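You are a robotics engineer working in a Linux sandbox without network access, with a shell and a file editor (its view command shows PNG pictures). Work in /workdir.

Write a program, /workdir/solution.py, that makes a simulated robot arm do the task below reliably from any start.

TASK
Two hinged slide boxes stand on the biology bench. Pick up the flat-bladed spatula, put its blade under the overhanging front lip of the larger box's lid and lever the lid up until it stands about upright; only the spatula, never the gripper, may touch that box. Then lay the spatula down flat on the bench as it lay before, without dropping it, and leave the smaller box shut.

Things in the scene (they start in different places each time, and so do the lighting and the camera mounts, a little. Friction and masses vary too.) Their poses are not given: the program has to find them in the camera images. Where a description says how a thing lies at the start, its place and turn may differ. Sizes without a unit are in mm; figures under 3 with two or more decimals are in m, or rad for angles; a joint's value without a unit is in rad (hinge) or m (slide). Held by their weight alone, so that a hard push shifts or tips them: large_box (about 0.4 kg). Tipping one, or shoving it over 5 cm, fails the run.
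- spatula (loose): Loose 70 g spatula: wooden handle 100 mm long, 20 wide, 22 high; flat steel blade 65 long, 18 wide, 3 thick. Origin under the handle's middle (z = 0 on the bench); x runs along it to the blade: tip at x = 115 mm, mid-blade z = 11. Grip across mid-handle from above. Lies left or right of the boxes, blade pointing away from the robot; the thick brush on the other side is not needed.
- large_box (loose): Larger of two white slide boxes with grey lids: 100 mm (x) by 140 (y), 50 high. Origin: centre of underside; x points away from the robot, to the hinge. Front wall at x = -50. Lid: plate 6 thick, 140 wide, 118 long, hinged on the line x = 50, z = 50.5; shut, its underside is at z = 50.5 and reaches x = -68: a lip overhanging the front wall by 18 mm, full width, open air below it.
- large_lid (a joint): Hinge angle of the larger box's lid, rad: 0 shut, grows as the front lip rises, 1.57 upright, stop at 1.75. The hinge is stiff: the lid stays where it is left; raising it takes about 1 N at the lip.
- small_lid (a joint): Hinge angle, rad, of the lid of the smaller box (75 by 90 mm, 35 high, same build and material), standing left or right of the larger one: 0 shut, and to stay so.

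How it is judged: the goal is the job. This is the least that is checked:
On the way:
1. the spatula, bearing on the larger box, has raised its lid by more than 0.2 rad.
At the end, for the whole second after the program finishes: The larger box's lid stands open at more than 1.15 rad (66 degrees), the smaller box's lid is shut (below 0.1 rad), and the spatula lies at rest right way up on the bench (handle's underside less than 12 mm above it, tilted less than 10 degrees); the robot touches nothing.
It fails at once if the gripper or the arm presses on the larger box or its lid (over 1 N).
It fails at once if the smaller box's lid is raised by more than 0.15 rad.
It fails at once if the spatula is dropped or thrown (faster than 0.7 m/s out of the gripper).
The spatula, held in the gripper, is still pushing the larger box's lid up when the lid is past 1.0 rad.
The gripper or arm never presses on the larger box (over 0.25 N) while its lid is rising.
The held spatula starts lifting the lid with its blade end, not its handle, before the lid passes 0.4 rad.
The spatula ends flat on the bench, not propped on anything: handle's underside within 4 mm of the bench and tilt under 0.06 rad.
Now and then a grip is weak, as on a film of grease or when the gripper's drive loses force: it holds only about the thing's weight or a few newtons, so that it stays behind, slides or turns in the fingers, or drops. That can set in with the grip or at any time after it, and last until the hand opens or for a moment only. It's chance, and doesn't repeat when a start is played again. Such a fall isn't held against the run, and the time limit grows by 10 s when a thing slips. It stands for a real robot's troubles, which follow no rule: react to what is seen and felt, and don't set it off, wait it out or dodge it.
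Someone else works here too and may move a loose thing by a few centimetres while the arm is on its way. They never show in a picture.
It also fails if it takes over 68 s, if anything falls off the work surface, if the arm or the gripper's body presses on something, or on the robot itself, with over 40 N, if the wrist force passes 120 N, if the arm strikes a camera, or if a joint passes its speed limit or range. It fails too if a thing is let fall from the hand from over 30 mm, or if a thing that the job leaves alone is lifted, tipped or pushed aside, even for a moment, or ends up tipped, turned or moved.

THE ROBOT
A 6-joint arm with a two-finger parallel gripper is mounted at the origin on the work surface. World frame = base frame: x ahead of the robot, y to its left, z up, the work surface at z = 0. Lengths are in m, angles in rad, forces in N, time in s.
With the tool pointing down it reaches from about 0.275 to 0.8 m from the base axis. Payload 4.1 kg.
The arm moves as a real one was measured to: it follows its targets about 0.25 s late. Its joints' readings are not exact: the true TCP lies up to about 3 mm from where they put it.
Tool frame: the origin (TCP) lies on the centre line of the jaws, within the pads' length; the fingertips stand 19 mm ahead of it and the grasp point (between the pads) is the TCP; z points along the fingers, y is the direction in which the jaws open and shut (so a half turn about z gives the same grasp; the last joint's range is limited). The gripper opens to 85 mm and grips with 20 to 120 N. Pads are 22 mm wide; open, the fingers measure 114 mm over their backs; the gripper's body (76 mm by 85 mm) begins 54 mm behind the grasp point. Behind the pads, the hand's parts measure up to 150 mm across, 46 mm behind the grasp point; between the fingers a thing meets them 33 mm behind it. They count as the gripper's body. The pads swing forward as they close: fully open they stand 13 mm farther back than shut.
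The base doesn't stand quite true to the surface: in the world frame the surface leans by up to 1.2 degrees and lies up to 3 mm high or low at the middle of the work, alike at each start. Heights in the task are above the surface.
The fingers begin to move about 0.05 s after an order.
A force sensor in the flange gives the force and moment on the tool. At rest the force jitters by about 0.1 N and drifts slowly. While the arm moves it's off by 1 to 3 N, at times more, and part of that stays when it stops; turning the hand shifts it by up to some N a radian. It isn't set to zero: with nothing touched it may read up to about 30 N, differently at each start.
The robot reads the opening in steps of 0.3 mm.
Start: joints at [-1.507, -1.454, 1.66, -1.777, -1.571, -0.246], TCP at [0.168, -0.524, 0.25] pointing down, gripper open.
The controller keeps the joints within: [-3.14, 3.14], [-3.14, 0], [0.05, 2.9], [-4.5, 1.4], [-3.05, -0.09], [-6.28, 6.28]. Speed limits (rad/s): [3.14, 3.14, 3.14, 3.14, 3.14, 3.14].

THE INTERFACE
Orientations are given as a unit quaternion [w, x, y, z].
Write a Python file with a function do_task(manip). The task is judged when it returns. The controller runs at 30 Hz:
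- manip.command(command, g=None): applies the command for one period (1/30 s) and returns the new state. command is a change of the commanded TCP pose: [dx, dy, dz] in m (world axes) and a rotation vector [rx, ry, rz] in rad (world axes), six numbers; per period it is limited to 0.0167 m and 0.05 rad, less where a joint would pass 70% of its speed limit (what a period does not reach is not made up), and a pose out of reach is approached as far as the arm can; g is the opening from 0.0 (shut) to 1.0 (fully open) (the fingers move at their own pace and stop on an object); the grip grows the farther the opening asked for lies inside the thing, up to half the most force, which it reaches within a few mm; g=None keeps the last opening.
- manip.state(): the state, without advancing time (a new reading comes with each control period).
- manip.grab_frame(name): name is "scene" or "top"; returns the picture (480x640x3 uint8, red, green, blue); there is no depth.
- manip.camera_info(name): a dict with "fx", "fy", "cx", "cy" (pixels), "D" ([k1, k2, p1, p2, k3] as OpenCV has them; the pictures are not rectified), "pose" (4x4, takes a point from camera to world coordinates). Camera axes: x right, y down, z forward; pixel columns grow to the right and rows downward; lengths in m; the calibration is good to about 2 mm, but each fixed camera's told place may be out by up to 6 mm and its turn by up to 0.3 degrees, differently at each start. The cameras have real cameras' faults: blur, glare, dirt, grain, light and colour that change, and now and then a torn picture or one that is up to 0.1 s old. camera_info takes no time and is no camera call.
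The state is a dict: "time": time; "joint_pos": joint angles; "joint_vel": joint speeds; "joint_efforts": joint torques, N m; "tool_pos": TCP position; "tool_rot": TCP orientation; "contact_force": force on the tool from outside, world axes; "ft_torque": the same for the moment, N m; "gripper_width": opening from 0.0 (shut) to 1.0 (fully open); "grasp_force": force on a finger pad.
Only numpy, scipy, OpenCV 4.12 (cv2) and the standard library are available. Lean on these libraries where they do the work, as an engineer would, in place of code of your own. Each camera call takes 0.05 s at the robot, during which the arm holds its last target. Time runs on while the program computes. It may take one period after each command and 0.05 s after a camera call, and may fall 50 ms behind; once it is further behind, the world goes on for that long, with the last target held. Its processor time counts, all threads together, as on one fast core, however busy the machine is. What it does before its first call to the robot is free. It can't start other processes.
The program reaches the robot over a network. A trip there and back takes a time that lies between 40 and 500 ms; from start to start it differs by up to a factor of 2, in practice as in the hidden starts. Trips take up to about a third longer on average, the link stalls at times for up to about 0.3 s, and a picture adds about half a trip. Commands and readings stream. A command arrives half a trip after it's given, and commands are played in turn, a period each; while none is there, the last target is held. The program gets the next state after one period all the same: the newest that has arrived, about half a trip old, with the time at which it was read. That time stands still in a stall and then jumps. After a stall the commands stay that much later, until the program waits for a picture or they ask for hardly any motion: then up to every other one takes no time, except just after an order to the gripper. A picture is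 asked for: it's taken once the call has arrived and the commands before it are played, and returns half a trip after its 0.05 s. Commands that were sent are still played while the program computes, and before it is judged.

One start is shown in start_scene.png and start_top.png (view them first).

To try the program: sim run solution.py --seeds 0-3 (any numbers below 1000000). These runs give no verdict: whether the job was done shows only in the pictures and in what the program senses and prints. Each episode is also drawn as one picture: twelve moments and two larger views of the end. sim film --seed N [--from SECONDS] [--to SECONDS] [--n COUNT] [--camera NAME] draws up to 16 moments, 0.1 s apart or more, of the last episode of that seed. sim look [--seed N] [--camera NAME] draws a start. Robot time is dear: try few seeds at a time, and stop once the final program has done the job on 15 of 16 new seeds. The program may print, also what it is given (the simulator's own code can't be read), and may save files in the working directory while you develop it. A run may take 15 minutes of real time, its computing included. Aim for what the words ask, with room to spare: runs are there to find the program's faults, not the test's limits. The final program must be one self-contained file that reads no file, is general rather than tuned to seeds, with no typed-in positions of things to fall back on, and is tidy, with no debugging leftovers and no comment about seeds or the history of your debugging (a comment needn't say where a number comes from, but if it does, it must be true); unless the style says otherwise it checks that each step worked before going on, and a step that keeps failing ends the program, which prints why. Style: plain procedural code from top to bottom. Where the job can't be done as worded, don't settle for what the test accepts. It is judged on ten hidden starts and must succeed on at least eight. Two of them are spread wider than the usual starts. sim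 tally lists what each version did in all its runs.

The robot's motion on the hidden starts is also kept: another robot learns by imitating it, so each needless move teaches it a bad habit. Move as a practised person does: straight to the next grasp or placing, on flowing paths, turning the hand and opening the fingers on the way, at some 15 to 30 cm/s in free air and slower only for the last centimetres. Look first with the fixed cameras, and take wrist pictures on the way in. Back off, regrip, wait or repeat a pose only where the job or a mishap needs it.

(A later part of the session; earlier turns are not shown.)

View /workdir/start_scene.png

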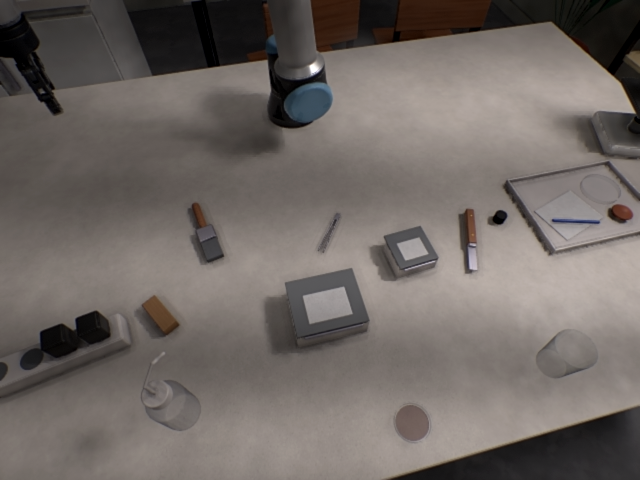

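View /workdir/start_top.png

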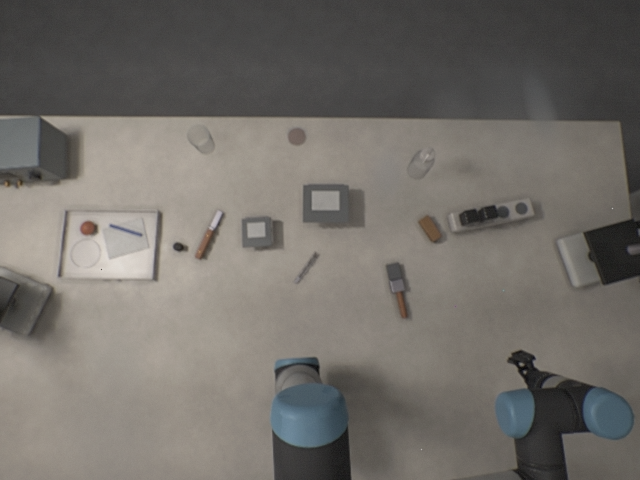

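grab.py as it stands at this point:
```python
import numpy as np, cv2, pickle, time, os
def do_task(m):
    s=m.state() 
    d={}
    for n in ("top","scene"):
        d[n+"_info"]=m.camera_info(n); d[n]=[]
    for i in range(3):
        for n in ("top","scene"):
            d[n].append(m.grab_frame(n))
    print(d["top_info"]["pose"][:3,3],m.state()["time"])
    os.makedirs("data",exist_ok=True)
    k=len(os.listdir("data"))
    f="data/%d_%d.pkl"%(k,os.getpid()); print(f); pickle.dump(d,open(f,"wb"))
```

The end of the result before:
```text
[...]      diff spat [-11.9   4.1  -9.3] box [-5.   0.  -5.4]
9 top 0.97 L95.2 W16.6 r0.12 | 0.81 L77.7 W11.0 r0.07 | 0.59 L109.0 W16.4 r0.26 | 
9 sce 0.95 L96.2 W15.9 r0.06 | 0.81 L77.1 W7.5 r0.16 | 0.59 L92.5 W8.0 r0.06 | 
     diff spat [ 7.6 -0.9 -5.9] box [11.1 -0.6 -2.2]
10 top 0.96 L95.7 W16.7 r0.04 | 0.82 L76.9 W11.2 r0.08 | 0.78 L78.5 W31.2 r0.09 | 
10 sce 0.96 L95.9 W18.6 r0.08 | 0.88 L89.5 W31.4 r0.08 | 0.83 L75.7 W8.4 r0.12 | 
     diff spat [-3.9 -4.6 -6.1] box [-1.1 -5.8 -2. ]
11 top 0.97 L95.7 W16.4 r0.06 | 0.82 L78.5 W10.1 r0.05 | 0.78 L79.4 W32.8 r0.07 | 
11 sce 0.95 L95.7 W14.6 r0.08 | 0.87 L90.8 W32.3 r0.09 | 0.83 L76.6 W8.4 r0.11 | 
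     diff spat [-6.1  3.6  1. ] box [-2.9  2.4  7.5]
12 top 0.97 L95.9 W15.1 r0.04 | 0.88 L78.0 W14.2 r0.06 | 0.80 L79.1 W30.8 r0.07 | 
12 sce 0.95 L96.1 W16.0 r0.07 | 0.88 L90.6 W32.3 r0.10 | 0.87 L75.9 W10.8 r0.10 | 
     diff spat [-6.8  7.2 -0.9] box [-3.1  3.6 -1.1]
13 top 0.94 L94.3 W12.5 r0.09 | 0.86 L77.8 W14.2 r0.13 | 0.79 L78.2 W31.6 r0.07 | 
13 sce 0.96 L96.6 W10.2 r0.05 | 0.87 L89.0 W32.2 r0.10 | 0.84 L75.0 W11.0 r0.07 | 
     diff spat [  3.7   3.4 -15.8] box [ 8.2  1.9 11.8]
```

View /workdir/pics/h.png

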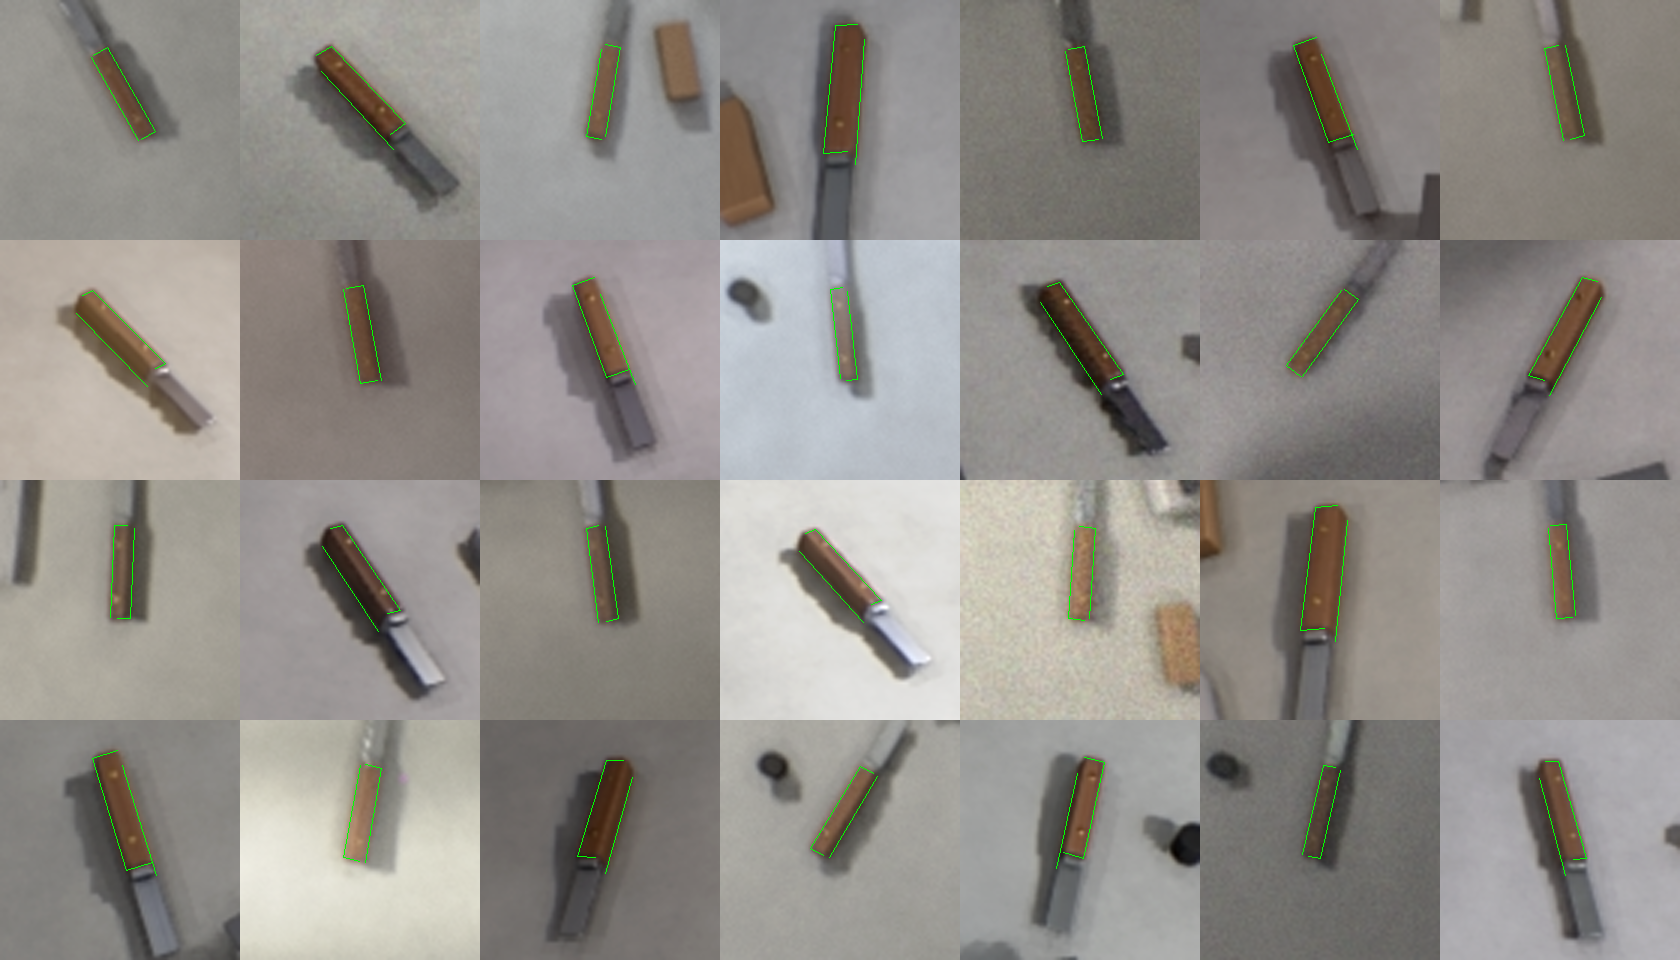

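```bash
cd /workdir; cat > solution.py <<'E'
"""Lever the larger slide box's lid open with the spatula, then lay the spatula back.

Things lying on the bench have a pose (x, y, yaw); the hand has a pose (x, y, z, yaw, pitch).
Lengths are in m, angles in rad.
"""
from collections import deque

import cv2
import numpy as np
from scipy.optimize import least_squares
from scipy.spatial.transform import Rotation

# The bench in the robot's frame, z = a + b x + c y: measured by touch, alike at each start.
BENCH = (0.0021, -0.0107, 0.0068)
WORK_AREA = (0.16, 0.84, -0.54, 0.54)

HINGE_X, HINGE_Z = 0.050, 0.0505
LID_LENGTH, LID_WIDTH, LID_THICKNESS = 0.118, 0.140, 0.006
LABEL_LENGTH, LABEL_WIDTH = 0.060, 0.084
WOOD_LENGTH, WOOD_WIDTH, WOOD_CENTRE = 0.096, 0.015, -0.001
HANDLE_HEIGHT, BLADE_Z, BLADE_WIDTH, TIP_X = 0.022, 0.011, 0.018, 0.115

PERIOD = 1 / 30
BLEND = np.hanning(11)[1:-1] / np.hanning(11).sum()
FAST, NEAR, SLOW = 0.28, 0.14, 0.07
TURN_RATE = 1.2
OPEN, SHUT = 0.6, 0.0
GRASP_Z = 0.025
LOOK_Z = 0.13
CARRY_Z = 0.10
INSERT_Z = 0.036
STAND_OFF = 0.028
UNDER_LIP = 0.012
LEVER_RADIUS = 0.102
LID_GOAL = 1.53


# ---------------------------------------------------------------- geometry

def bench_z(x, y):
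    return BENCH[0] + BENCH[1] * x + BENCH[2] * y


def to_world(points, pose):
    """Points given in the frame of a thing that lies on the bench, in world coordinates."""
    c, s = np.cos(pose[2]), np.sin(pose[2])
    world = np.asarray(points) @ np.array([[c, s, 0], [-s, c, 0], [0, 0, 1]]) + (pose[0], pose[1], 0)
    world[..., 2] += bench_z(world[..., 0], world[..., 1])
    return world


def lid_points(along, across, above, angle):
    c, s = np.cos(angle), np.sin(angle)
    x, z = HINGE_X - along * c + above * s, HINGE_Z + along * s + above * c
    return np.stack(np.broadcast_arrays(x, across, z), -1)


def outline(corners):
    return np.stack([corners, np.roll(corners, -1, 0)], 1)


def lid_edges(box):
    across = np.array([0.5, 0.5, -0.5, -0.5])
    along = np.array([-0.5, 0.5, 0.5, -0.5])
    label = lid_points(HINGE_X + along * LABEL_LENGTH, across * LABEL_WIDTH, LID_THICKNESS, box[3])
    rim = lid_points((along + 0.5) * LID_LENGTH, across * LID_WIDTH, LID_THICKNESS, box[3])
    return to_world(np.concatenate([outline(label), outline(rim)[:3]]), box)


def hand_rotation(hand):
    return Rotation.from_euler("ZYX", [hand[3], hand[4], np.pi])


def hand_pose(state):
    yaw, pitch, _ = Rotation.from_quat(state["tool_rot"], scalar_first=True).as_euler("ZYX")
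    return np.r_[state["tool_pos"], yaw, pitch]


def hand_over(spatula, height):
    return np.r_[to_world([0, 0, height], spatula), spatula[2], 0]


def hand_for_tip(box, x, y, z):
    return np.r_[to_world([x - TIP_X, y, z + GRASP_Z - BLADE_Z], box), box[2], 0]


# ---------------------------------------------------------------- vision

def project(camera, points):
    local = (points - camera["pose"][:3, 3]) @ camera["pose"][:3, :3]
    x, y = local[..., 0] / local[..., 2], local[..., 1] / local[..., 2]
    k1, k2, p1, p2, k3 = camera["D"]
    r = x * x + y * y
    radial = 1 + r * (k1 + r * (k2 + r * k3))
    u = x * radial + 2 * p1 * x * y + p2 * (r + 2 * x * x)
    v = y * radial + 2 * p2 * x * y + p1 * (r + 2 * y * y)
    return np.stack([camera["fx"] * u + camera["cx"], camera["fy"] * v + camera["cy"]], -1)


def sample(layer, pixels):
    grid = pixels.reshape(-1, pixels.shape[-2], 2).astype(np.float32)
    return cv2.remap(layer, grid, None, cv2.INTER_LINEAR, borderMode=cv2.BORDER_REPLICATE).reshape(pixels.shape[:-1])


def make_view(camera, picture):
    red, green, blue = cv2.split(cv2.GaussianBlur(picture.astype(np.float32), (3, 3), 0.7))
    grey = (red + green + blue) / 3
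    middle = np.s_[140:380:8, 120:520:8]
    level = np.median(grey[middle]) + 1
    blue = blue * np.median(red[middle] / (blue[middle] + 1))
    return {"camera": camera, "grey": grey / level, "wood": (red - blue) / (red + blue + 0.5 * level)}


def look(robot, name):
    return make_view(robot["cameras"][name], robot["manip"].grab_frame(name))


def rectangle(x, y, length, width):
    return np.clip((length / 2 - abs(x)) / 0.005 + 0.5, 0, 1) * np.clip((width / 2 - abs(y)) / 0.005 + 0.5, 0, 1)


def lid_template(x, y):
    lid = rectangle(x - HINGE_X + LID_LENGTH / 2, y, LID_LENGTH, LID_WIDTH)
    return rectangle(x, y, LABEL_LENGTH, LABEL_WIDTH) + 0.6 * (1 - lid)


def handle_template(x, y):
    return rectangle(x, y, WOOD_LENGTH, 0.024)


def best_matches(view, layer, height, template, area, yaws, count):
    step, half = 0.004, 18
    x, y = np.mgrid[area[0]:area[1]:step, area[2]:area[3]:step]
    plan = sample(view[layer], project(view["camera"], np.stack([x, y, bench_z(x, y) + height], -1)))
    dx, dy = np.mgrid[-half:half + 1, -half:half + 1] * step
    scores = np.array([cv2.matchTemplate(plan, np.float32(template(c * dx + s * dy, c * dy - s * dx)), cv2.TM_CCOEFF_NORMED)
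                       for c, s in zip(np.cos(yaws), np.sin(yaws))])
    for _ in range(count):
        k, i, j = np.unravel_index(scores.argmax(), scores.shape)
        yield np.array([x[i + half, 0], y[0, j + half], yaws[k]])
        scores[:, max(i - 12, 0):i + 12, max(j - 8, 0):j + 8] = -1


def fit_edges(view, layer, model, guess, reaches, rising):
    along = np.linspace(0.12, 0.88, 8)[:, None]

    def edge_points(params):
        ends = project(view["camera"], model(params))
        return ends[:, :1] * (1 - along) + ends[:, 1:] * along

    for reach in reaches:
        points = edge_points(guess)
        normals = (points[:, -1:] - points[:, :1]) @ np.array([[0, 1], [-1, 0]])
        normals /= np.linalg.norm(normals, axis=-1, keepdims=True) + 1e-9
        offsets = np.arange(-reach - 0.5, reach + 0.6, 0.25)
        profiles = sample(view[layer], points[:, :, None] + offsets[:, None] * normals[:, None])
        slope = profiles[..., 4:] - profiles[..., :-4]
        slope = np.maximum(slope, 0) if rising else abs(slope)
        weights = np.maximum(slope - 0.7 * slope.max(-1, keepdims=True), 0) + 1e-9
        found = points + ((weights @ offsets[2:-2]) / weights.sum(-1))[..., None] * normals
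        fit = least_squares(lambda params: ((edge_points(params) - found) * normals).sum(-1).ravel(), guess,
                            loss="soft_l1", f_scale=0.3, x_scale="jac", ftol=1e-2, max_nfev=8)
        guess = fit.x
    return guess, np.median(abs(fit.fun)), np.median(slope.max(-1))


def around(pose, margin):
    return pose[0] - margin, pose[0] + margin, pose[1] - margin, pose[1] + margin


def find_box(view, area, yaws):
    guess = next(best_matches(view, "grey", HINGE_Z + LID_THICKNESS, lid_template, area, yaws, 1))
    box, error, contrast = fit_edges(view, "grey", lambda pose: lid_edges(np.r_[pose, 0]), guess, (4, 2), False)
    print("box", box.round(4), error, contrast)
    return np.r_[box, 0] if error < 0.5 else None


def find_spatula(view, area, yaws, count):
    for guess in best_matches(view, "wood", 0.016, handle_template, area, yaws, count):
        ahead, left = Rotation.from_euler("z", -guess[2]).apply(view["camera"]["pose"][:3, 3] - np.r_[guess[:2], 0])[:2]
        heights = HANDLE_HEIGHT * np.array([left > 0, 1, left < 0, ahead > 0])

        def silhouette(params):
            edges = outline(np.array([[1, 1, 0], [1, -1, 0], [-1, -1, 0], [-1, 1, 0]]) * [params[3] / 2, params[4] / 2, 0])
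            edges += [WOOD_CENTRE, 0, 0]
            edges[..., 2] = np.roll(heights, -1)[:, None]
            return to_world(edges, params)

        params, error, contrast = fit_edges(view, "wood", silhouette, np.r_[guess, WOOD_LENGTH, WOOD_WIDTH], (6, 2), True)
        print("spat", params.round(4), error, contrast)
        if abs(params[3] - WOOD_LENGTH) < 0.008 and abs(params[4] - WOOD_WIDTH) < 0.009 and error < 0.4 and contrast > 0.02:
            return params[:3]
    return None


# ---------------------------------------------------------------- motion

def step(robot, target):
    robot["targets"].append(target)
    pose, sent = BLEND @ np.array(robot["targets"]), robot["sent"]
    turn = (hand_rotation(pose) * hand_rotation(sent).inv()).as_rotvec()
    robot["sent"] = pose
    return robot["manip"].command(np.r_[pose[:3] - sent[:3], turn], robot["opening"])


def move(robot, goal, speed):
    start = robot["targets"][-1]
    duration = max(np.linalg.norm(goal[:3] - start[:3]) / speed, np.linalg.norm(goal[3:] - start[3:]) / TURN_RATE)
    for target in np.linspace(start, goal, max(round(duration / PERIOD), 1) + 1)[1:]:
        step(robot, target)


def settle(robot, tolerance):
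    goal = robot["targets"][-1]
    for _ in range(60):
        if np.linalg.norm(step(robot, goal)["tool_pos"] - goal[:3]) < tolerance:
            return


def do_task(manip):
    cv2.setNumThreads(1)
    start = hand_pose(manip.state())
    robot = {"manip": manip, "sent": start, "targets": deque([start] * len(BLEND), len(BLEND)), "opening": OPEN,
             "cameras": {name: manip.camera_info(name) for name in ("top", "scene")}}
    yaws = np.arange(-1.2, 1.21, 0.15)
    found = {}
    for name in ("top", "scene"):
        view = look(robot, name)
        found[name] = find_spatula(view, WORK_AREA, yaws, 5), find_box(view, WORK_AREA, yaws)
    gap = (found["top"][0][:2] - found["scene"][0][:2] + found["top"][1][:2] - found["scene"][1][:2]) / 2
    robot["cameras"]["scene"]["pose"][:2, 3] += gap / 2
    robot["cameras"]["top"]["pose"][:2, 3] -= gap / 2
    spatula, box = found["scene"]
    spatula[:2] += gap / 2
    box[:2] += gap / 2
    move(robot, hand_over(spatula, LOOK_Z), FAST)
    move(robot, hand_over(spatula, LOOK_Z - 0.03), NEAR)
    spatula = find_spatula(look(robot, "scene"), around(spatula, 0.14), spatula[2] + np.arange(-0.6, 0.61, 0.15), 3)
    move(robot, hand_over(spatula, 0.06), NEAR)
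    move(robot, hand_over(spatula, GRASP_Z), SLOW)
    settle(robot, 0.002)
    robot["opening"] = SHUT
    for _ in range(13):
        step(robot, robot["targets"][-1])
    manip.grab_frame("scene")
    move(robot, hand_over(spatula, CARRY_Z - 0.02), NEAR)
    lip = HINGE_X - LID_LENGTH
    side = np.sign(spatula[1] - box[1])
    via = hand_for_tip(box, lip - 0.05, side * 0.04, 0.075)
    middle = (robot["targets"][-1] + via) / 2 + [-0.02, 0, 0.02, 0, 0]
    move(robot, middle, FAST)
    manip.grab_frame("scene")
    move(robot, via, FAST)
    move(robot, hand_for_tip(box, lip - STAND_OFF, 0, INSERT_Z), NEAR)
    settle(robot, 0.004)
    manip.grab_frame("top")
    box = find_box(look(robot, "scene"), around(box, 0.14), box[2] + np.arange(-0.45, 0.46, 0.15))
    move(robot, hand_for_tip(box, lip + UNDER_LIP, 0, INSERT_Z), SLOW)
    move(robot, hand_for_tip(box, lip + UNDER_LIP, 0, HINGE_Z + 0.008), SLOW)
    for angle in np.linspace(0.25, LID_GOAL, 12):
        move(robot, hand_for_tip(box, *lid_points(LEVER_RADIUS, 0, 0, angle)), 0.09)
    settle(robot, 0.003)
    manip.grab_frame("top")
    manip.grab_frame("scene")
    move(robot, hand_for_tip(box, lip - 0.01, 0, 0.13), FAST)
    manip.grab_frame("scene")
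    move(robot, hand_over(spatula, CARRY_Z), FAST)
    move(robot, hand_over(spatula, 0.045), NEAR)
    settle(robot, 0.004)
    manip.grab_frame("top")
    manip.grab_frame("scene")
    move(robot, hand_over(spatula, GRASP_Z + 0.001), SLOW)
    settle(robot, 0.001)
    robot["opening"] = OPEN
    for _ in range(10):
        step(robot, robot["targets"][-1])
    move(robot, hand_over(spatula, LOOK_Z), FAST)
    settle(robot, 0.01)
    manip.grab_frame("top")
    manip.grab_frame("scene")
E
cat > mkdev.py <<'E'
import sys
src=open("solution.py").read().replace("def do_task(","def _do_task(")
src+='''
import pickle,os,copy,traceback
class _W:
    def __init__(s,m): s.m=m; s.log=[]; s.pics=[]; s.info={n:copy.deepcopy(m.camera_info(n)) for n in("top","scene")}; s.held=0
    def state(s): return s.m.state()
    def camera_info(s,n): return s.m.camera_info(n)
    def command(s,c,g=None):
        %s
        r=s.m.command(c,g); s.log.append((np.array(c),g,r)); return r
    def grab_frame(s,n):
        p=s.m.grab_frame(n); s.pics.append((n,p,s.m.state())); return p
def do_task(m):
    w=_W(m)
    try: _do_task(w)
    except Exception: print(traceback.format_exc())
    os.makedirs("rec",exist_ok=True)
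    f="rec/%%d_%%d.pkl"%%(w.info["top"]["pose"][0,3]*1e4,os.getpid()); print(f)
    pickle.dump(dict(log=w.log,pics=w.pics,info=w.info),open(f,"wb"))
'''%(sys.argv[1] if len(sys.argv)>1 else "pass")
open("dev.py","w").write(src)
E
python3 - <<'E'
from solution import *
import pickle
d=pickle.load(open("d/1.pkl","rb"))
for n in("top","scene"):
    v=make_view(d[n+"_info"],d[n][0]);y=np.arange(-1.2,1.21,.15)
    find_spatula(v,WORK_AREA,y,5);find_box(v,WORK_AREA,y)
E
```

```text
spat [ 0.3498  0.3581 -0.1653  0.078   0.0241] 0.07639258347830674 0.045549084
spat [ 0.424  -0.0368  0.6148  0.0916  0.0156] 0.1954786196927215 0.0027975414
spat [ 0.5213 -0.2761 -0.2254  0.0945  0.0228] 0.0677631382588049 0.04797551
box [ 0.6543 -0.0196  0.2739] 0.10383359595930275 0.14662534
spat [ 0.3637  0.3461 -0.196   0.0699  0.0299] 0.2255863122597282 0.055864483
spat [ 0.532  -0.2831 -0.2446  0.0977  0.0235] 0.20545511489674767 0.058921322
box [ 0.6605 -0.0295  0.2864] 0.2774704269921011 0.20335737
```

```bash
cd /workdir; sed -i 's/np.array(\[left > 0, 1, left < 0, ahead > 0\])/np.array([1, left > 0, ahead > 0, left < 0])/; s/np.roll(heights, -1)\[:, None\]/heights[:, None]/' solution.py
python3 - <<'E'
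from solution import *
import pickle
for s in range(14):
  d=pickle.load(open(f"d/{s}.pkl","rb"))
  for n in("top","scene"):
    v=make_view(d[n+"_info"],d[n][1]);y=np.arange(-1.2,1.21,.15)
    import io,contextlib
    b=io.StringIO()
    with contextlib.redirect_stdout(b): r=find_spatula(v,WORK_AREA,y,5);find_box(v,WORK_AREA,y)
    print(s,n,r is None,b.getvalue().split("\n")[-3:-1])
E
python3 mkdev.py; sim run dev.py --seeds 0-2
```

```text
0 top False ['spat [ 0.4051 -0.1844  0.4965  0.0952  0.0168] 0.0588829370262212 0.052151985', 'box [0.6758 0.181  0.2526] 0.2247161136922819 0.17489094']
0 scene False ['spat [ 0.3946 -0.1847  0.4919  0.0968  0.0144] 0.05646169604096987 0.0774726', 'box [0.6648 0.1816 0.2486] 0.2239861617032702 0.22936186']
1 top False ['spat [ 0.5215 -0.276  -0.2218  0.095   0.0164] 0.04927251951120025 0.046864416', 'box [ 0.6542 -0.0197  0.27  ] 0.10818178968058012 0.14775172']
1 scene False ['spat [ 0.5305 -0.2849 -0.2228  0.0968  0.0158] 0.06541568249950241 0.06657444', 'box [ 0.6605 -0.0295  0.2859] 0.2904070428183 0.20718399']
2 top False ['spat [ 0.4278 -0.2155  0.1739  0.0966  0.0168] 0.12974502832631907 0.055793997', 'box [ 0.627   0.1128 -0.3833] 0.1839368673441712 0.16317388']
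2 scene False ['spat [ 0.4241 -0.2111  0.1771  0.0965  0.0182] 0.06238568147228636 0.07568112', 'box [ 0.6182  0.1153 -0.3854] 0.2207488543023604 0.19892111']
3 top False ['spat [0.341  0.3555 0.2704 0.0957 0.0152] 0.0449965666630532 0.035810582', 'box [ 0.5633 -0.0804 -0.0806] 0.25332696270652366 0.15110177']
3 scene False ['spat [0.3455 0.357  0.273  0.0974 0.0118] 0.07300661024000113 0.048763923', 'box [ 0.5627 -0.0767 -0.066 ] 0.2122201495810494 0.20072675']
4 top False ['spat [ 0.3685 -0.2266  0.1703  0.0965  0.0177] 0.03781137543632562 0.046599913', 'box [ 0.6282  0.1082 -0.2922] 0.2325521560276918 0.16502827']
4 scene False ['spat [ 0.3705 -0.2268  0.1768  0.0974  0.0187] 0.07210336100595374 0.060896903', 'box [ 0.6264  0.1121 -0.2862] 0.23384832754986828 0.23089266']
5 top False ['spat [0.4995 0.2896 0.1355 0.0933 0.0117] 0.07437713173347035 0.026067661', 'box [ 0.6443 -0.128  -0.2891] 0.2891655083338305 0.15305054']
5 scene False ['spat [0.5003 0.2874 0.1389 0.0952 0.0115] 0.08027605109307488 0.06974273', 'box [ 0.6456 -0.1288 -0.3035] 0.1753485023031317 0.21256602']
6 top False ['spat [ 0.4068 -0.1815 -0.6285  0.0958  0.0169] 0.061541830161336804 0.050621375', 'box [ 0.6611 -0.0097 -0.0723] 0.18983705459129516 0.14462525']
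6 scene False ['spat [ 0.4118 -0.1796 -0.6197  0.0962  0.0135] 0.0425406982266361 0.069826946', 'box [ 0.6638 -0.0067 -0.071 ] 0.22561120290753606 0.19100925']
7 top False ['spat [0.4243 0.3574 0.0381 0.0925 0.0135] 0.045377252003201196 0.03112171', 'box [ 0.5758 -0.1161 -0.368 ] 0.20840824674678 0.16807565']
7 scene False ['spat [0.4255 0.3627 0.0276 0.0941 0.0115] 0.10658241806578853 0.04836783', 'box [ 0.5733 -0.1125 -0.3802] 0.23113869363550898 0.23617154']
8 top False ['spat [0.3186 0.3734 0.2086 0.0948 0.0125] 0.10206349753714863 0.034004986', 'box [0.653  0.0919 0.0071] 0.158168612513957 0.15038079']
8 scene False ['spat [0.3307 0.3696 0.2194 0.0935 0.0104] 0.08887024889029468 0.047075026', 'box [0.6578 0.0917 0.0144] 0.4199463206899937 0.18700075']
9 top False ['spat [ 0.5148 -0.3734 -0.1415  0.0945  0.0158] 0.16705744932121447 0.040285982', 'box [ 0.6185 -0.0268  0.3453] 0.20000301664142872 0.16842318']
9 scene False ['spat [ 0.5071 -0.3724 -0.1336  0.0963  0.0158] 0.08058871104035054 0.06478536', 'box [ 0.6071 -0.0261  0.347 ] 0.1842111645405036 0.24064723']
10 top False ['spat [ 0.5197 -0.2116  0.0941  0.0958  0.017 ] 0.05053938614687095 0.04872711', 'box [ 0.6235  0.0903 -0.1994] 0.18239982307335068 0.15330115']
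10 scene False ['spat [ 0.5234 -0.2072  0.1017  0.0959  0.0186] 0.09096152842480444 0.06822251', 'box [ 0.6243  0.0962 -0.1965] 0.28283644954572873 0.20553789']
11 top False ['spat [ 0.2977 -0.3822 -0.2371  0.0958  0.0164] 0.08124602212504364 0.038591854', 'box [ 0.6026 -0.0008 -0.6504] 0.2565624978087185 0.16082817']
11 scene False ['spat [ 0.3039 -0.3857 -0.2297  0.0954  0.0146] 0.06896295548391768 0.07534767', 'box [ 0.6053 -0.0028 -0.6596] 0.29328407164284015 0.24735248']
12 top False ['spat [ 0.4719  0.2534 -0.513   0.0958  0.0151] 0.04695770639391625 0.05398219', 'box [ 0.5868 -0.0623  0.2803] 0.19055481898145993 0.20147178']
12 scene False ['spat [ 0.4787  0.2462 -0.5077  0.0961  0.016 ] 0.06189643975121868 0.06512314', 'box [ 0.5895 -0.0658  0.2791] 0.26374137303619133 0.22834283']
13 top False ['spat [ 0.4918  0.2726 -0.1959  0.0938  0.0133] 0.08550866291898458 0.03945934', 'box [ 0.6204 -0.1476 -0.1695] 0.1685194364497738 0.13737217']
13 scene False ['spat [ 0.4889  0.2691 -0.1804  0.0965  0.0102] 0.07297112936009609 0.0598815', 'box [ 0.6119 -0.1493 -0.1782] 0.1558921098297053 0.1865229']
seed 0: ran (17.41 s, 0.05 s of it while the program computed)
  peaks (forces smoothed over 0.04 s; joint_speed as a share of its limit): {'wrist_N': 7.8, 'joint_speed': 0.29}
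  printed:
    spat [ 0.4051 -0.1844  0.4969  0.0951  0.0165] 0.04557404883757652 0.052189104
    box [0.676  0.181  0.2578] 0.26620285885868555 0.17494038
    spat [ 0.3946 -0.1846  0.4913  0.0968  0.0144] 0.04698842247614132 0.076408565
    box [0.6649 0.1816 0.2474] 0.20615287783299757 0.24931508
    spat [ 0.4002 -0.1848  0.4899  0.097   0.0145] 0.061979995538144705 0.074323095
    box [0.6702 0.1815 0.2486] 0.2234624505289974 0.22510582
    rec/3445_6970.pkl
seed 1: ran (16.15 s, 0.11 s of it while the program computed)
  peaks (forces smoothed over 0.04 s; joint_speed as a share of its limit): {'wrist_N': 5.65, 'joint_speed': 0.21}
  printed:
    spat [ 0.3496  0.358  -0.1575  0.0784  0.0094] 0.056764581720553785 0.046644423
    spat [ 0.4242 -0.0371  0.6059  0.0914  0.0139] 0.23603659000930427 0.0027402756
    spat [ 0.5213 -0.2759 -0.2224  0.0947  0.0161] 0.04661218861466926 0.04866106
    box [ 0.6543 -0.0196  0.2739] 0.10383359595930275 0.14662534
    spat [ 0.3621  0.3464 -0.1451  0.0752  0.0054] 0.09729092098382848 0.056831528
    spat [ 0.5301 -0.2849 -0.2232  0.0974  0.0158] 0.05498664842878882 0.06695575
    box [ 0.6605 -0.0295  0.2858] 0.2731763040128457 0.20012978
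    spat [ 0.5269 -0.2804 -0.2219  0.097   0.0158] 0.055370745062900274 0.064816184
    box [ 0.6568 -0.0248  0.2828] 0.2767572278164442 0.20494828
    rec/3272_6972.pkl
seed 2: ran (17.61 s, 0.1 s of it while the program computed)
  peaks (forces smoothed over 0.04 s; joint_speed as a share of its limit): {'wrist_N': 7.18, 'joint_speed': 0.35}; upsets: ['spatula was moved 19 mm at 1.8 s']
  printed:
    spat [ 0.4274 -0.2156  0.1782  0.0954  0.017 ] 0.0760901731166364 0.05587237
    box [ 0.6271  0.1127 -0.3838] 0.20362189860163074 0.16033709
    spat [ 0.424  -0.2111  0.1776  0.0965  0.0183] 0.07622974678817196 0.07666209
    box [ 0.6182  0.1153 -0.3852] 0.214413717446756 0.20306477
    spat [ 0.4436 -0.2219  0.1739  0.0969  0.0186] 0.0692058929101676 0.07579884
    box [ 0.6212  0.1136 -0.384 ] 0.23620132551367629 0.20256737
    rec/3386_6971.pkl
seed 0 drawn, picture: /workdir/pics/film_19_0.png
seed 1 drawn, picture: /workdir/pics/film_19_1.png
seed 2 drawn, picture: /workdir/pics/film_19_2.png
3 run
```

View /workdir/pics/film_19_0.png

```bash
cd /workdir; cat > show.py <<'E'
import sys,pickle
from solution import *
np.set_printoptions(precision=2,suppress=True,linewidth=170)
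rows=[]
for f in sys.argv[1:]:
    d=pickle.load(open(f,"rb")); t=[]
    for n,p,s in d["pics"][2:]:
        h=hand_pose(s); c=project(d["info"][n],h[:3]+hand_rotation(h).apply([.05,0,0])).astype(int)
        im=cv2.getRectSubPix(p,(150,150),(float(c[0]),float(c[1]))); im=cv2.resize(im[...,::-1],None,fx=2,fy=2,interpolation=cv2.INTER_CUBIC)
        cv2.putText(im,"%.1f"%s["time"],(3,15),0,.5,(0,255,0)); t.append(im)
    while len(t)%6: t.append(t[0]*0)
    rows+=[np.hstack(t[i:i+6]) for i in range(0,len(t),6)]
cv2.imwrite("pics/s.png",np.vstack(rows))
E
python3 show.py rec/3445_6970.pkl rec/3272_6972.pkl
cat > lg.py <<'E'
import sys,pickle
from solution import *
np.set_printoptions(precision=2,suppress=True,linewidth=190)
d=pickle.load(open(sys.argv[1],"rb"));a,b,k=map(float,sys.argv[2:5])
for i,(c,g,s) in enumerate(d["log"]):
    if a<=s["time"]<=b and i%k==0:
        h=hand_pose(s);R=hand_rotation(h).inv()
        print("%.2f"%s["time"],(h[:3]*1e3).round(1),h[3:],"F",R.apply(s["contact_force"]),"T",R.apply(s["ft_torque"]),"g %.2f w %.1f gf %.1f"%(g,s["gripper_width"]*85,s["grasp_force"]))
E
python3 lg.py rec/3445_6970.pkl 3 17 4
```

View /workdir/pics/s.png

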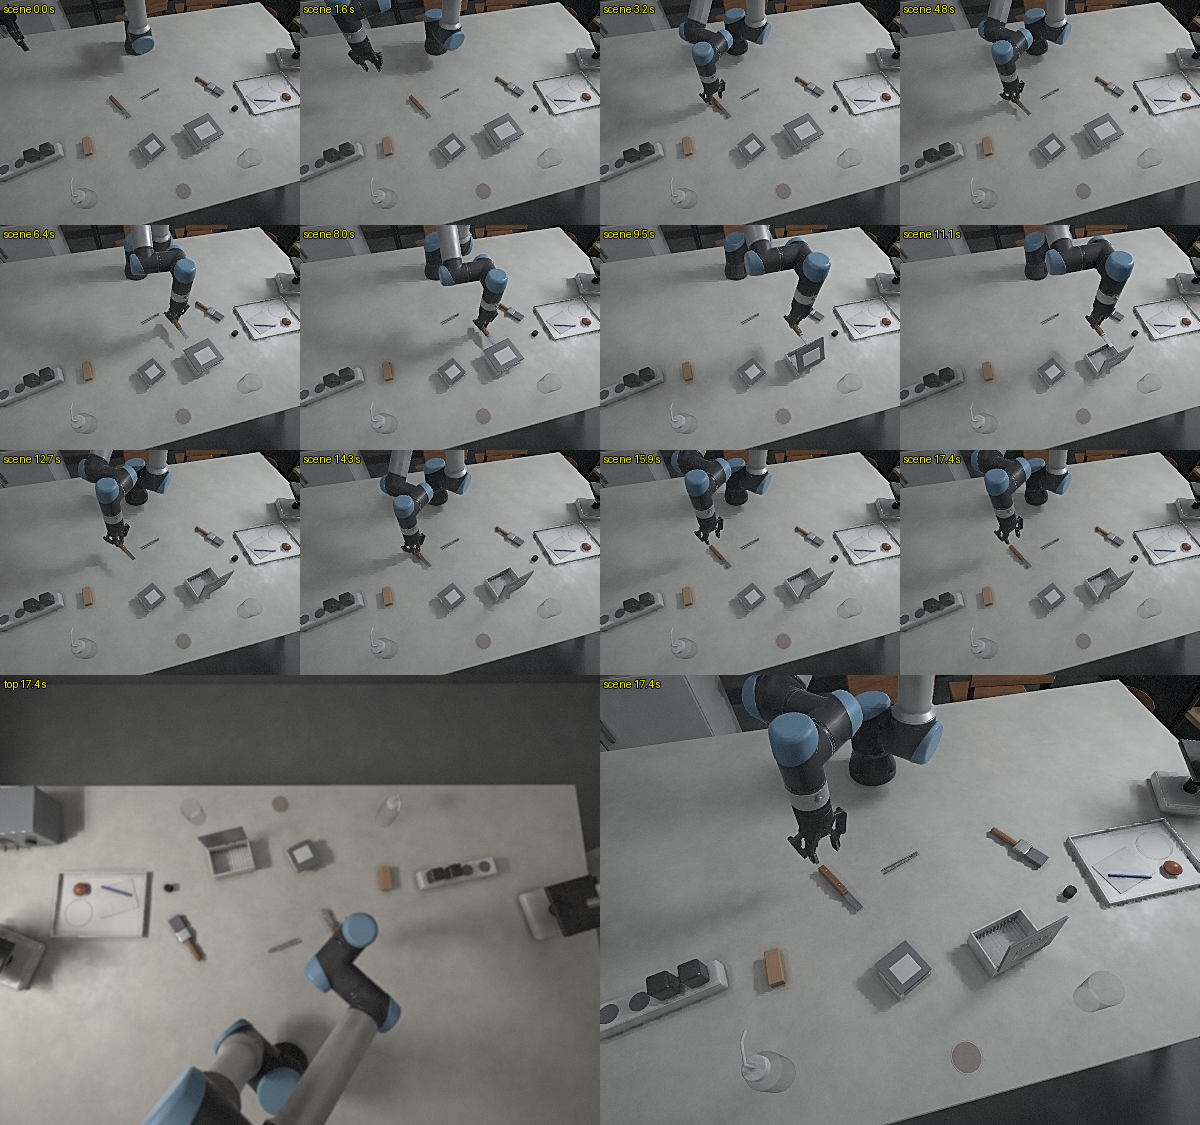

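```text
3.06 [ 400.3 -185.    52.5] [0.49 0.  ] F [-3.78 -2.34 12.73] T [-0.04 -0.15 -0.05] g 0.60 w 51.0 gf 0.0
3.19 [ 400.3 -184.9   41.9] [0.49 0.  ] F [-5.01 -2.16 12.75] T [-0.02 -0.19 -0.05] g 0.60 w 51.0 gf 0.0
3.32 [ 400.3 -184.9   33.1] [0.49 0.  ] F [-4.82 -1.71 13.25] T [-0.02 -0.19 -0.06] g 0.60 w 51.0 gf 0.0
3.45 [ 400.2 -184.8   26.5] [0.49 0.  ] F [-5.08 -3.03 12.64] T [-0.01 -0.2  -0.05] g 0.60 w 51.0 gf 0.0
3.59 [ 400.2 -184.8   23.3] [0.49 0.  ] F [-4.6  -3.24 13.4 ] T [-0.02 -0.19 -0.05] g 0.60 w 51.0 gf 0.0
3.72 [ 400.2 -184.7   22.2] [0.49 0.  ] F [-4.77 -2.82 13.6 ] T [-0.03 -0.19 -0.05] g 0.00 w 51.0 gf 0.0
3.86 [ 400.2 -184.8   21.8] [ 0.49 -0.  ] F [-4.9  -2.43 13.23] T [-0.04 -0.2  -0.05] g 0.00 w 31.5 gf 0.0
3.99 [ 400.4 -185.    21.9] [ 0.49 -0.  ] F [-5.2  -3.41  6.8 ] T [ 0.17 -0.34 -0.06] g 0.00 w 18.5 gf 60.1
4.28 [ 400.4 -185.    21.9] [ 0.49 -0.  ] F [-5.69 -4.04  5.67] T [ 0.4  -0.43 -0.05] g 0.00 w 18.5 gf 60.3
4.42 [ 400.4 -184.9   21.9] [ 0.49 -0.  ] F [-4.51 -2.2  11.  ] T [-0.21 -0.14 -0.06] g 0.00 w 18.5 gf 59.6
4.56 [ 400.1 -184.7   24.4] [0.49 0.  ] F [-3.95 -3.18 15.06] T [-0.02 -0.19 -0.05] g 0.00 w 18.5 gf 59.3
4.69 [ 400.2 -184.8   34. ] [0.49 0.  ] F [-5.33 -2.2  13.98] T [-0.02 -0.19 -0.05] g 0.00 w 18.5 gf 59.3
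4.83 [ 400.4 -184.7   48.7] [0.49 0.  ] F [-4.56 -2.29 14.95] T [-0.07 -0.21 -0.05] g 0.00 w 18.5 gf 59.3
4.96 [ 400.9 -179.3   64. ] [0.48 0.  ] F [-5.51 -1.6  13.5 ] T [-0.16 -0.3  -0.06] g 0.00 w 18.5 gf 59.3
5.08 [ 402.1 -161.8   75.3] [ 0.47 -0.  ] F [-5.11 -2.06 15.09] T [-0.11 -0.25 -0.05] g 0.00 w 18.5 gf 59.3
5.38 [ 405.4 -101.7   91.6] [ 0.42 -0.  ] F [-4.12 -3.9  13.61] T [ 0.08 -0.15 -0.05] g 0.00 w 18.5 gf 59.3
5.52 [406.2 -84.   94.9] [0.4 0. ] F [-6.56 -1.3  12.4 ] T [-0.12 -0.27 -0.04] g 0.00 w 18.5 gf 59.3
5.64 [410.1 -59.2  97.4] [ 0.38 -0.  ] F [-6.35 -2.75 13.63] T [-0.06 -0.26 -0.05] g 0.00 w 18.5 gf 59.3
5.78 [419.1 -25.3  97.1] [ 0.35 -0.  ] F [-4.82 -0.84 12.56] T [-0.04 -0.21 -0.05] g 0.00 w 18.5 gf 59.3
5.92 [430.2   9.   94.7] [ 0.32 -0.  ] F [-4.24 -1.57 12.98] T [-0.05 -0.21 -0.05] g 0.00 w 18.5 gf 59.3
6.05 [441.7  43.4  91. ] [ 0.29 -0.  ] F [-4.2  -3.51 13.36] T [ 0.04 -0.16 -0.05] g 0.00 w 18.5 gf 59.3
6.18 [450.7  72.1  84.6] [ 0.26 -0.  ] F [-4.64 -3.37 12.64] T [ 0.05 -0.13 -0.05] g 0.00 w 18.5 gf 59.3
6.32 [456.5  93.   75.1] [ 0.25 -0.  ] F [-5.69 -2.86 12.72] T [ 0.05 -0.18 -0.05] g 0.00 w 18.5 gf 59.3
6.44 [460.5 108.3  64.9] [0.25 0.  ] F [-4.79 -3.66 14.67] T [ 0.04 -0.17 -0.05] g 0.00 w 18.5 gf 59.3
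6.58 [463.5 120.7  55.3] [0.25 0.  ] F [-4.93 -3.49 14.16] T [ 0.07 -0.16 -0.05] g 0.00 w 18.5 gf 59.3
6.72 [464.8 126.4  50.7] [0.25 0.  ] F [-4.25 -3.15 13.76] T [ 0.04 -0.18 -0.05] g 0.00 w 18.5 gf 59.3
7.18 [465.6 129.7  48. ] [0.25 0.  ] F [-4.93 -3.65 13.61] T [ 0.01 -0.2  -0.05] g 0.00 w 18.5 gf 59.3
7.31 [465.7 129.8  48. ] [0.25 0.  ] F [-4.51 -3.29 13.95] T [-0.   -0.21 -0.05] g 0.00 w 18.5 gf 59.3
7.45 [467.1 130.2  47.9] [0.25 0.  ] F [-4.71 -3.03 14.19] T [-0.03 -0.24 -0.05] g 0.00 w 18.5 gf 59.3
7.58 [471.9 131.4  47.9] [0.25 0.  ] F [-4.   -3.17 14.45] T [-0.   -0.23 -0.05] g 0.00 w 18.5 gf 59.3
7.72 [479.3 133.2  47.9] [0.25 0.  ] F [-4.46 -3.65 14.3 ] T [-0.01 -0.2  -0.05] g 0.00 w 18.5 gf 59.3
7.85 [487.7 135.3  47.8] [0.25 0.  ] F [-3.98 -3.2  13.54] T [-0.01 -0.19 -0.05] g 0.00 w 18.5 gf 59.3
7.98 [495.8 137.3  48.5] [0.25 0.  ] F [-5.1  -3.13 14.  ] T [-0.   -0.17 -0.05] g 0.00 w 18.5 gf 59.3
8.12 [500.9 138.5  52.2] [0.25 0.  ] F [-4.72 -3.46 13.99] T [-0.01 -0.17 -0.05] g 0.00 w 18.5 gf 59.3
8.25 [503.2 139.1  59. ] [0.25 0.  ] F [-4.79 -2.57 13.97] T [-0.01 -0.21 -0.06] g 0.00 w 18.5 gf 59.3
8.38 [505.1 139.6  67.7] [0.25 0.  ] F [-5.61 -3.52 14.47] T [ 0.02 -0.39 -0.05] g 0.00 w 18.5 gf 59.2
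8.52 [508.2 140.4  77.8] [0.25 0.  ] F [-5.56 -3.62 15.  ] T [-0.01 -0.41 -0.06] g 0.00 w 18.5 gf 59.3
8.65 [511.9 141.3  88.7] [0.25 0.  ] F [-5.48 -1.82 15.49] T [-0.   -0.42 -0.05] g 0.00 w 18.5 gf 59.3
8.78 [516.1 142.4  99.5] [0.25 0.  ] F [-3.96 -2.97 14.61] T [-0.01 -0.44 -0.05] g 0.00 w 18.5 gf 59.3
8.92 [521.2 143.7 110.1] [0.25 0.  ] F [-5.75 -3.08 13.98] T [-0.04 -0.45 -0.03] g 0.00 w 18.5 gf 59.3
9.05 [527.3 145.2 120. ] [0.25 0.  ] F [-6.35 -2.65 14.72] T [-0.04 -0.45 -0.03] g 0.00 w 18.5 gf 59.3
9.18 [534.4 147.  129.1] [0.25 0.  ] F [-5.42 -2.54 14.12] T [-0.06 -0.43 -0.03] g 0.00 w 18.5 gf 59.3
9.32 [542.5 149.  137.3] [0.25 0.  ] F [-5.14 -3.4  14.63] T [-0.03 -0.43 -0.04] g 0.00 w 18.5 gf 59.3
9.45 [551.4 151.3 144.5] [0.25 0.  ] F [-5.18 -3.   13.79] T [-0.06 -0.44 -0.02] g 0.00 w 18.5 gf 59.3
9.58 [561.1 153.8 150.6] [0.25 0.  ] F [-5.17 -3.   13.91] T [-0.04 -0.43 -0.03] g 0.00 w 18.5 gf 59.3
9.72 [570.2 156.1 155.1] [0.25 0.  ] F [-6.   -3.02 14.9 ] T [-0.05 -0.42 -0.03] g 0.00 w 18.5 gf 59.3
9.85 [579.7 158.5 158.5] [0.25 0.  ] F [-5.36 -3.18 13.24] T [-0.03 -0.4  -0.04] g 0.00 w 18.5 gf 59.3
9.98 [589.8 161.  160.9] [0.25 0.  ] F [-5.8  -3.84 14.47] T [-0.03 -0.36 -0.05] g 0.00 w 18.5 gf 59.3
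10.11 [597.  162.9 162.2] [0.25 0.  ] F [-4.9  -3.28 13.34] T [-0.02 -0.33 -0.03] g 0.00 w 18.5 gf 59.3
10.57 [602.9 164.4 163. ] [0.25 0.  ] F [-5.4  -3.44 13.92] T [-0.   -0.36 -0.04] g 0.00 w 18.5 gf 59.3
10.71 [603.  164.5 163. ] [0.25 0.  ] F [-5.11 -3.36 14.06] T [-0.   -0.35 -0.03] g 0.00 w 18.5 gf 59.3
10.84 [601.4 164.  162.8] [0.25 0.  ] F [-3.77 -3.22 13.79] T [ 0.02 -0.07 -0.05] g 0.00 w 18.5 gf 59.3
10.97 [589.4 160.9 160.7] [0.25 0.  ] F [-3.17 -2.57 13.53] T [-0.01 -0.03 -0.05] g 0.00 w 18.5 gf 59.3
11.27 [536.1 147.2 151.7] [0.25 0.  ] F [-5.66 -3.57 13.43] T [ 0.01 -0.3  -0.05] g 0.00 w 18.5 gf 59.3
11.40 [518.9 142.2 148.5] [ 0.25 -0.  ] F [-3.78 -3.03 14.35] T [ 0.06 -0.11 -0.05] g 0.00 w 18.5 gf 59.3
11.53 [498.2 128.8 144. ] [0.26 0.  ] F [-4.87 -3.72 14.05] T [ 0.15 -0.21 -0.05] g 0.00 w 18.5 gf 59.3
11.66 [483.3 105.8 139.4] [0.27 0.  ] F [-4.5  -2.96 12.85] T [ 0.08 -0.21 -0.04] g 0.00 w 18.5 gf 59.3
11.80 [470.8  72.7 133.9] [0.29 0.  ] F [-4.63 -3.66 13.43] T [ 0.03 -0.18 -0.04] g 0.00 w 18.5 gf 59.3
11.93 [460.8  38.8 128.8] [0.32 0.  ] F [-2.85 -1.43 13.72] T [ 0.01 -0.18 -0.05] g 0.00 w 18.5 gf 59.3
12.07 [451.3   4.  123.7] [0.35 0.  ] F [-3.96 -2.59 14.27] T [-0.01 -0.19 -0.05] g 0.00 w 18.5 gf 59.3
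12.19 [442.6 -28.9 118.9] [0.37 0.  ] F [-4.58 -2.18 13.6 ] T [-0.01 -0.18 -0.05] g 0.00 w 18.5 gf 59.3
12.33 [432.9 -66.3 113.5] [0.4 0. ] F [-3.86 -3.32 12.62] T [-0.02 -0.19 -0.05] g 0.00 w 18.5 gf 59.3
12.47 [ 423.7 -101.6  108.4] [0.43 0.  ] F [-4.36 -5.08 13.16] T [-0.02 -0.17 -0.04] g 0.00 w 18.5 gf 59.3
12.60 [ 414.7 -136.2  103.2] [0.45 0.  ] F [-3.77 -3.49 12.8 ] T [-0.08 -0.23 -0.05] g 0.00 w 18.5 gf 59.3
12.73 [ 407.2 -163.1   95. ] [0.47 0.  ] F [-6.14 -1.82 12.78] T [-0.12 -0.3  -0.05] g 0.00 w 18.5 gf 59.3
12.87 [ 403.1 -176.8   81.8] [ 0.48 -0.  ] F [-5.59 -2.4  13.5 ] T [-0.09 -0.26 -0.05] g 0.00 w 18.5 gf 59.3
13.00 [ 401.4 -182.1   65.7] [0.49 0.  ] F [-4.59 -1.86 13.36] T [-0.03 -0.2  -0.05] g 0.00 w 18.5 gf 59.3
13.13 [ 400.6 -183.9   52.4] [0.49 0.  ] F [-5.   -2.42 13.73] T [-0.04 -0.22 -0.05] g 0.00 w 18.5 gf 59.3
13.27 [ 400.3 -184.5   45.6] [0.49 0.  ] F [-5.26 -2.96 14.37] T [-0.04 -0.21 -0.05] g 0.00 w 18.5 gf 59.3
13.72 [ 400.2 -184.7   41.6] [0.49 0.  ] F [-4.94 -2.84 13.78] T [-0.03 -0.2  -0.05] g 0.00 w 18.5 gf 59.3
13.85 [ 400.2 -184.7   41.5] [0.49 0.  ] F [-4.76 -2.84 13.45] T [-0.02 -0.2  -0.05] g 0.00 w 18.5 gf 59.3
13.98 [ 400.2 -184.8   40.1] [ 0.49 -0.  ] F [-5.05 -3.21 12.39] T [-0.   -0.2  -0.05] g 0.00 w 18.5 gf 59.3
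14.12 [ 400.2 -184.8   35.1] [ 0.49 -0.  ] F [-4.55 -2.45 13.12] T [-0.02 -0.2  -0.05] g 0.00 w 18.5 gf 59.3
14.25 [ 400.2 -184.8   28.8] [0.49 0.  ] F [-4.4  -2.62 13.82] T [-0.02 -0.18 -0.04] g 0.00 w 18.5 gf 59.3
14.38 [ 400.1 -184.7   25.2] [0.49 0.  ] F [-4.79 -2.29 13.5 ] T [-0.03 -0.2  -0.05] g 0.00 w 18.5 gf 59.3
14.51 [ 400.1 -184.7   23.5] [0.49 0.  ] F [-4.62 -2.64 13.13] T [-0.03 -0.19 -0.05] g 0.00 w 18.5 gf 59.3
14.65 [ 400.1 -184.7   22.8] [0.49 0.  ] F [-4.94 -2.45 13.97] T [-0.03 -0.21 -0.05] g 0.60 w 19.1 gf 39.0
14.78 [ 400.2 -184.8   22.7] [ 0.49 -0.  ] F [-4.78 -2.72 13.18] T [-0.03 -0.2  -0.05] g 0.60 w 37.9 gf 0.0
14.92 [ 400.2 -184.8   22.6] [ 0.49 -0.  ] F [-4.66 -2.3  13.36] T [-0.03 -0.2  -0.05] g 0.60 w 51.0 gf 0.0
15.05 [ 400.2 -184.8   22.6] [0.49 0.  ] F [-4.86 -2.3  13.1 ] T [-0.04 -0.19 -0.06] g 0.60 w 51.0 gf 0.0
15.18 [ 400.1 -184.7   25.9] [0.49 0.  ] F [-4.23 -3.26 14.09] T [-0.03 -0.19 -0.04] g 0.60 w 51.0 gf 0.0
15.32 [ 400.3 -184.9   41.9] [0.49 0.  ] F [-5.44 -3.3  14.85] T [-0.01 -0.19 -0.05] g 0.60 w 51.0 gf 0.0
15.45 [ 401.  -185.5   70. ] [0.49 0.  ] F [-3.32 -3.34 12.58] T [-0.02 -0.18 -0.05] g 0.60 w 51.0 gf 0.0
15.58 [ 401.4 -185.8   98.8] [ 0.49 -0.  ] F [-4.94 -1.61 12.5 ] T [-0.04 -0.17 -0.05] g 0.60 w 51.0 gf 0.0
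15.72 [ 401.  -185.4  115.7] [ 0.49 -0.  ] F [-4.07 -2.63 12.15] T [-0.02 -0.19 -0.04] g 0.60 w 51.0 gf 0.0
```

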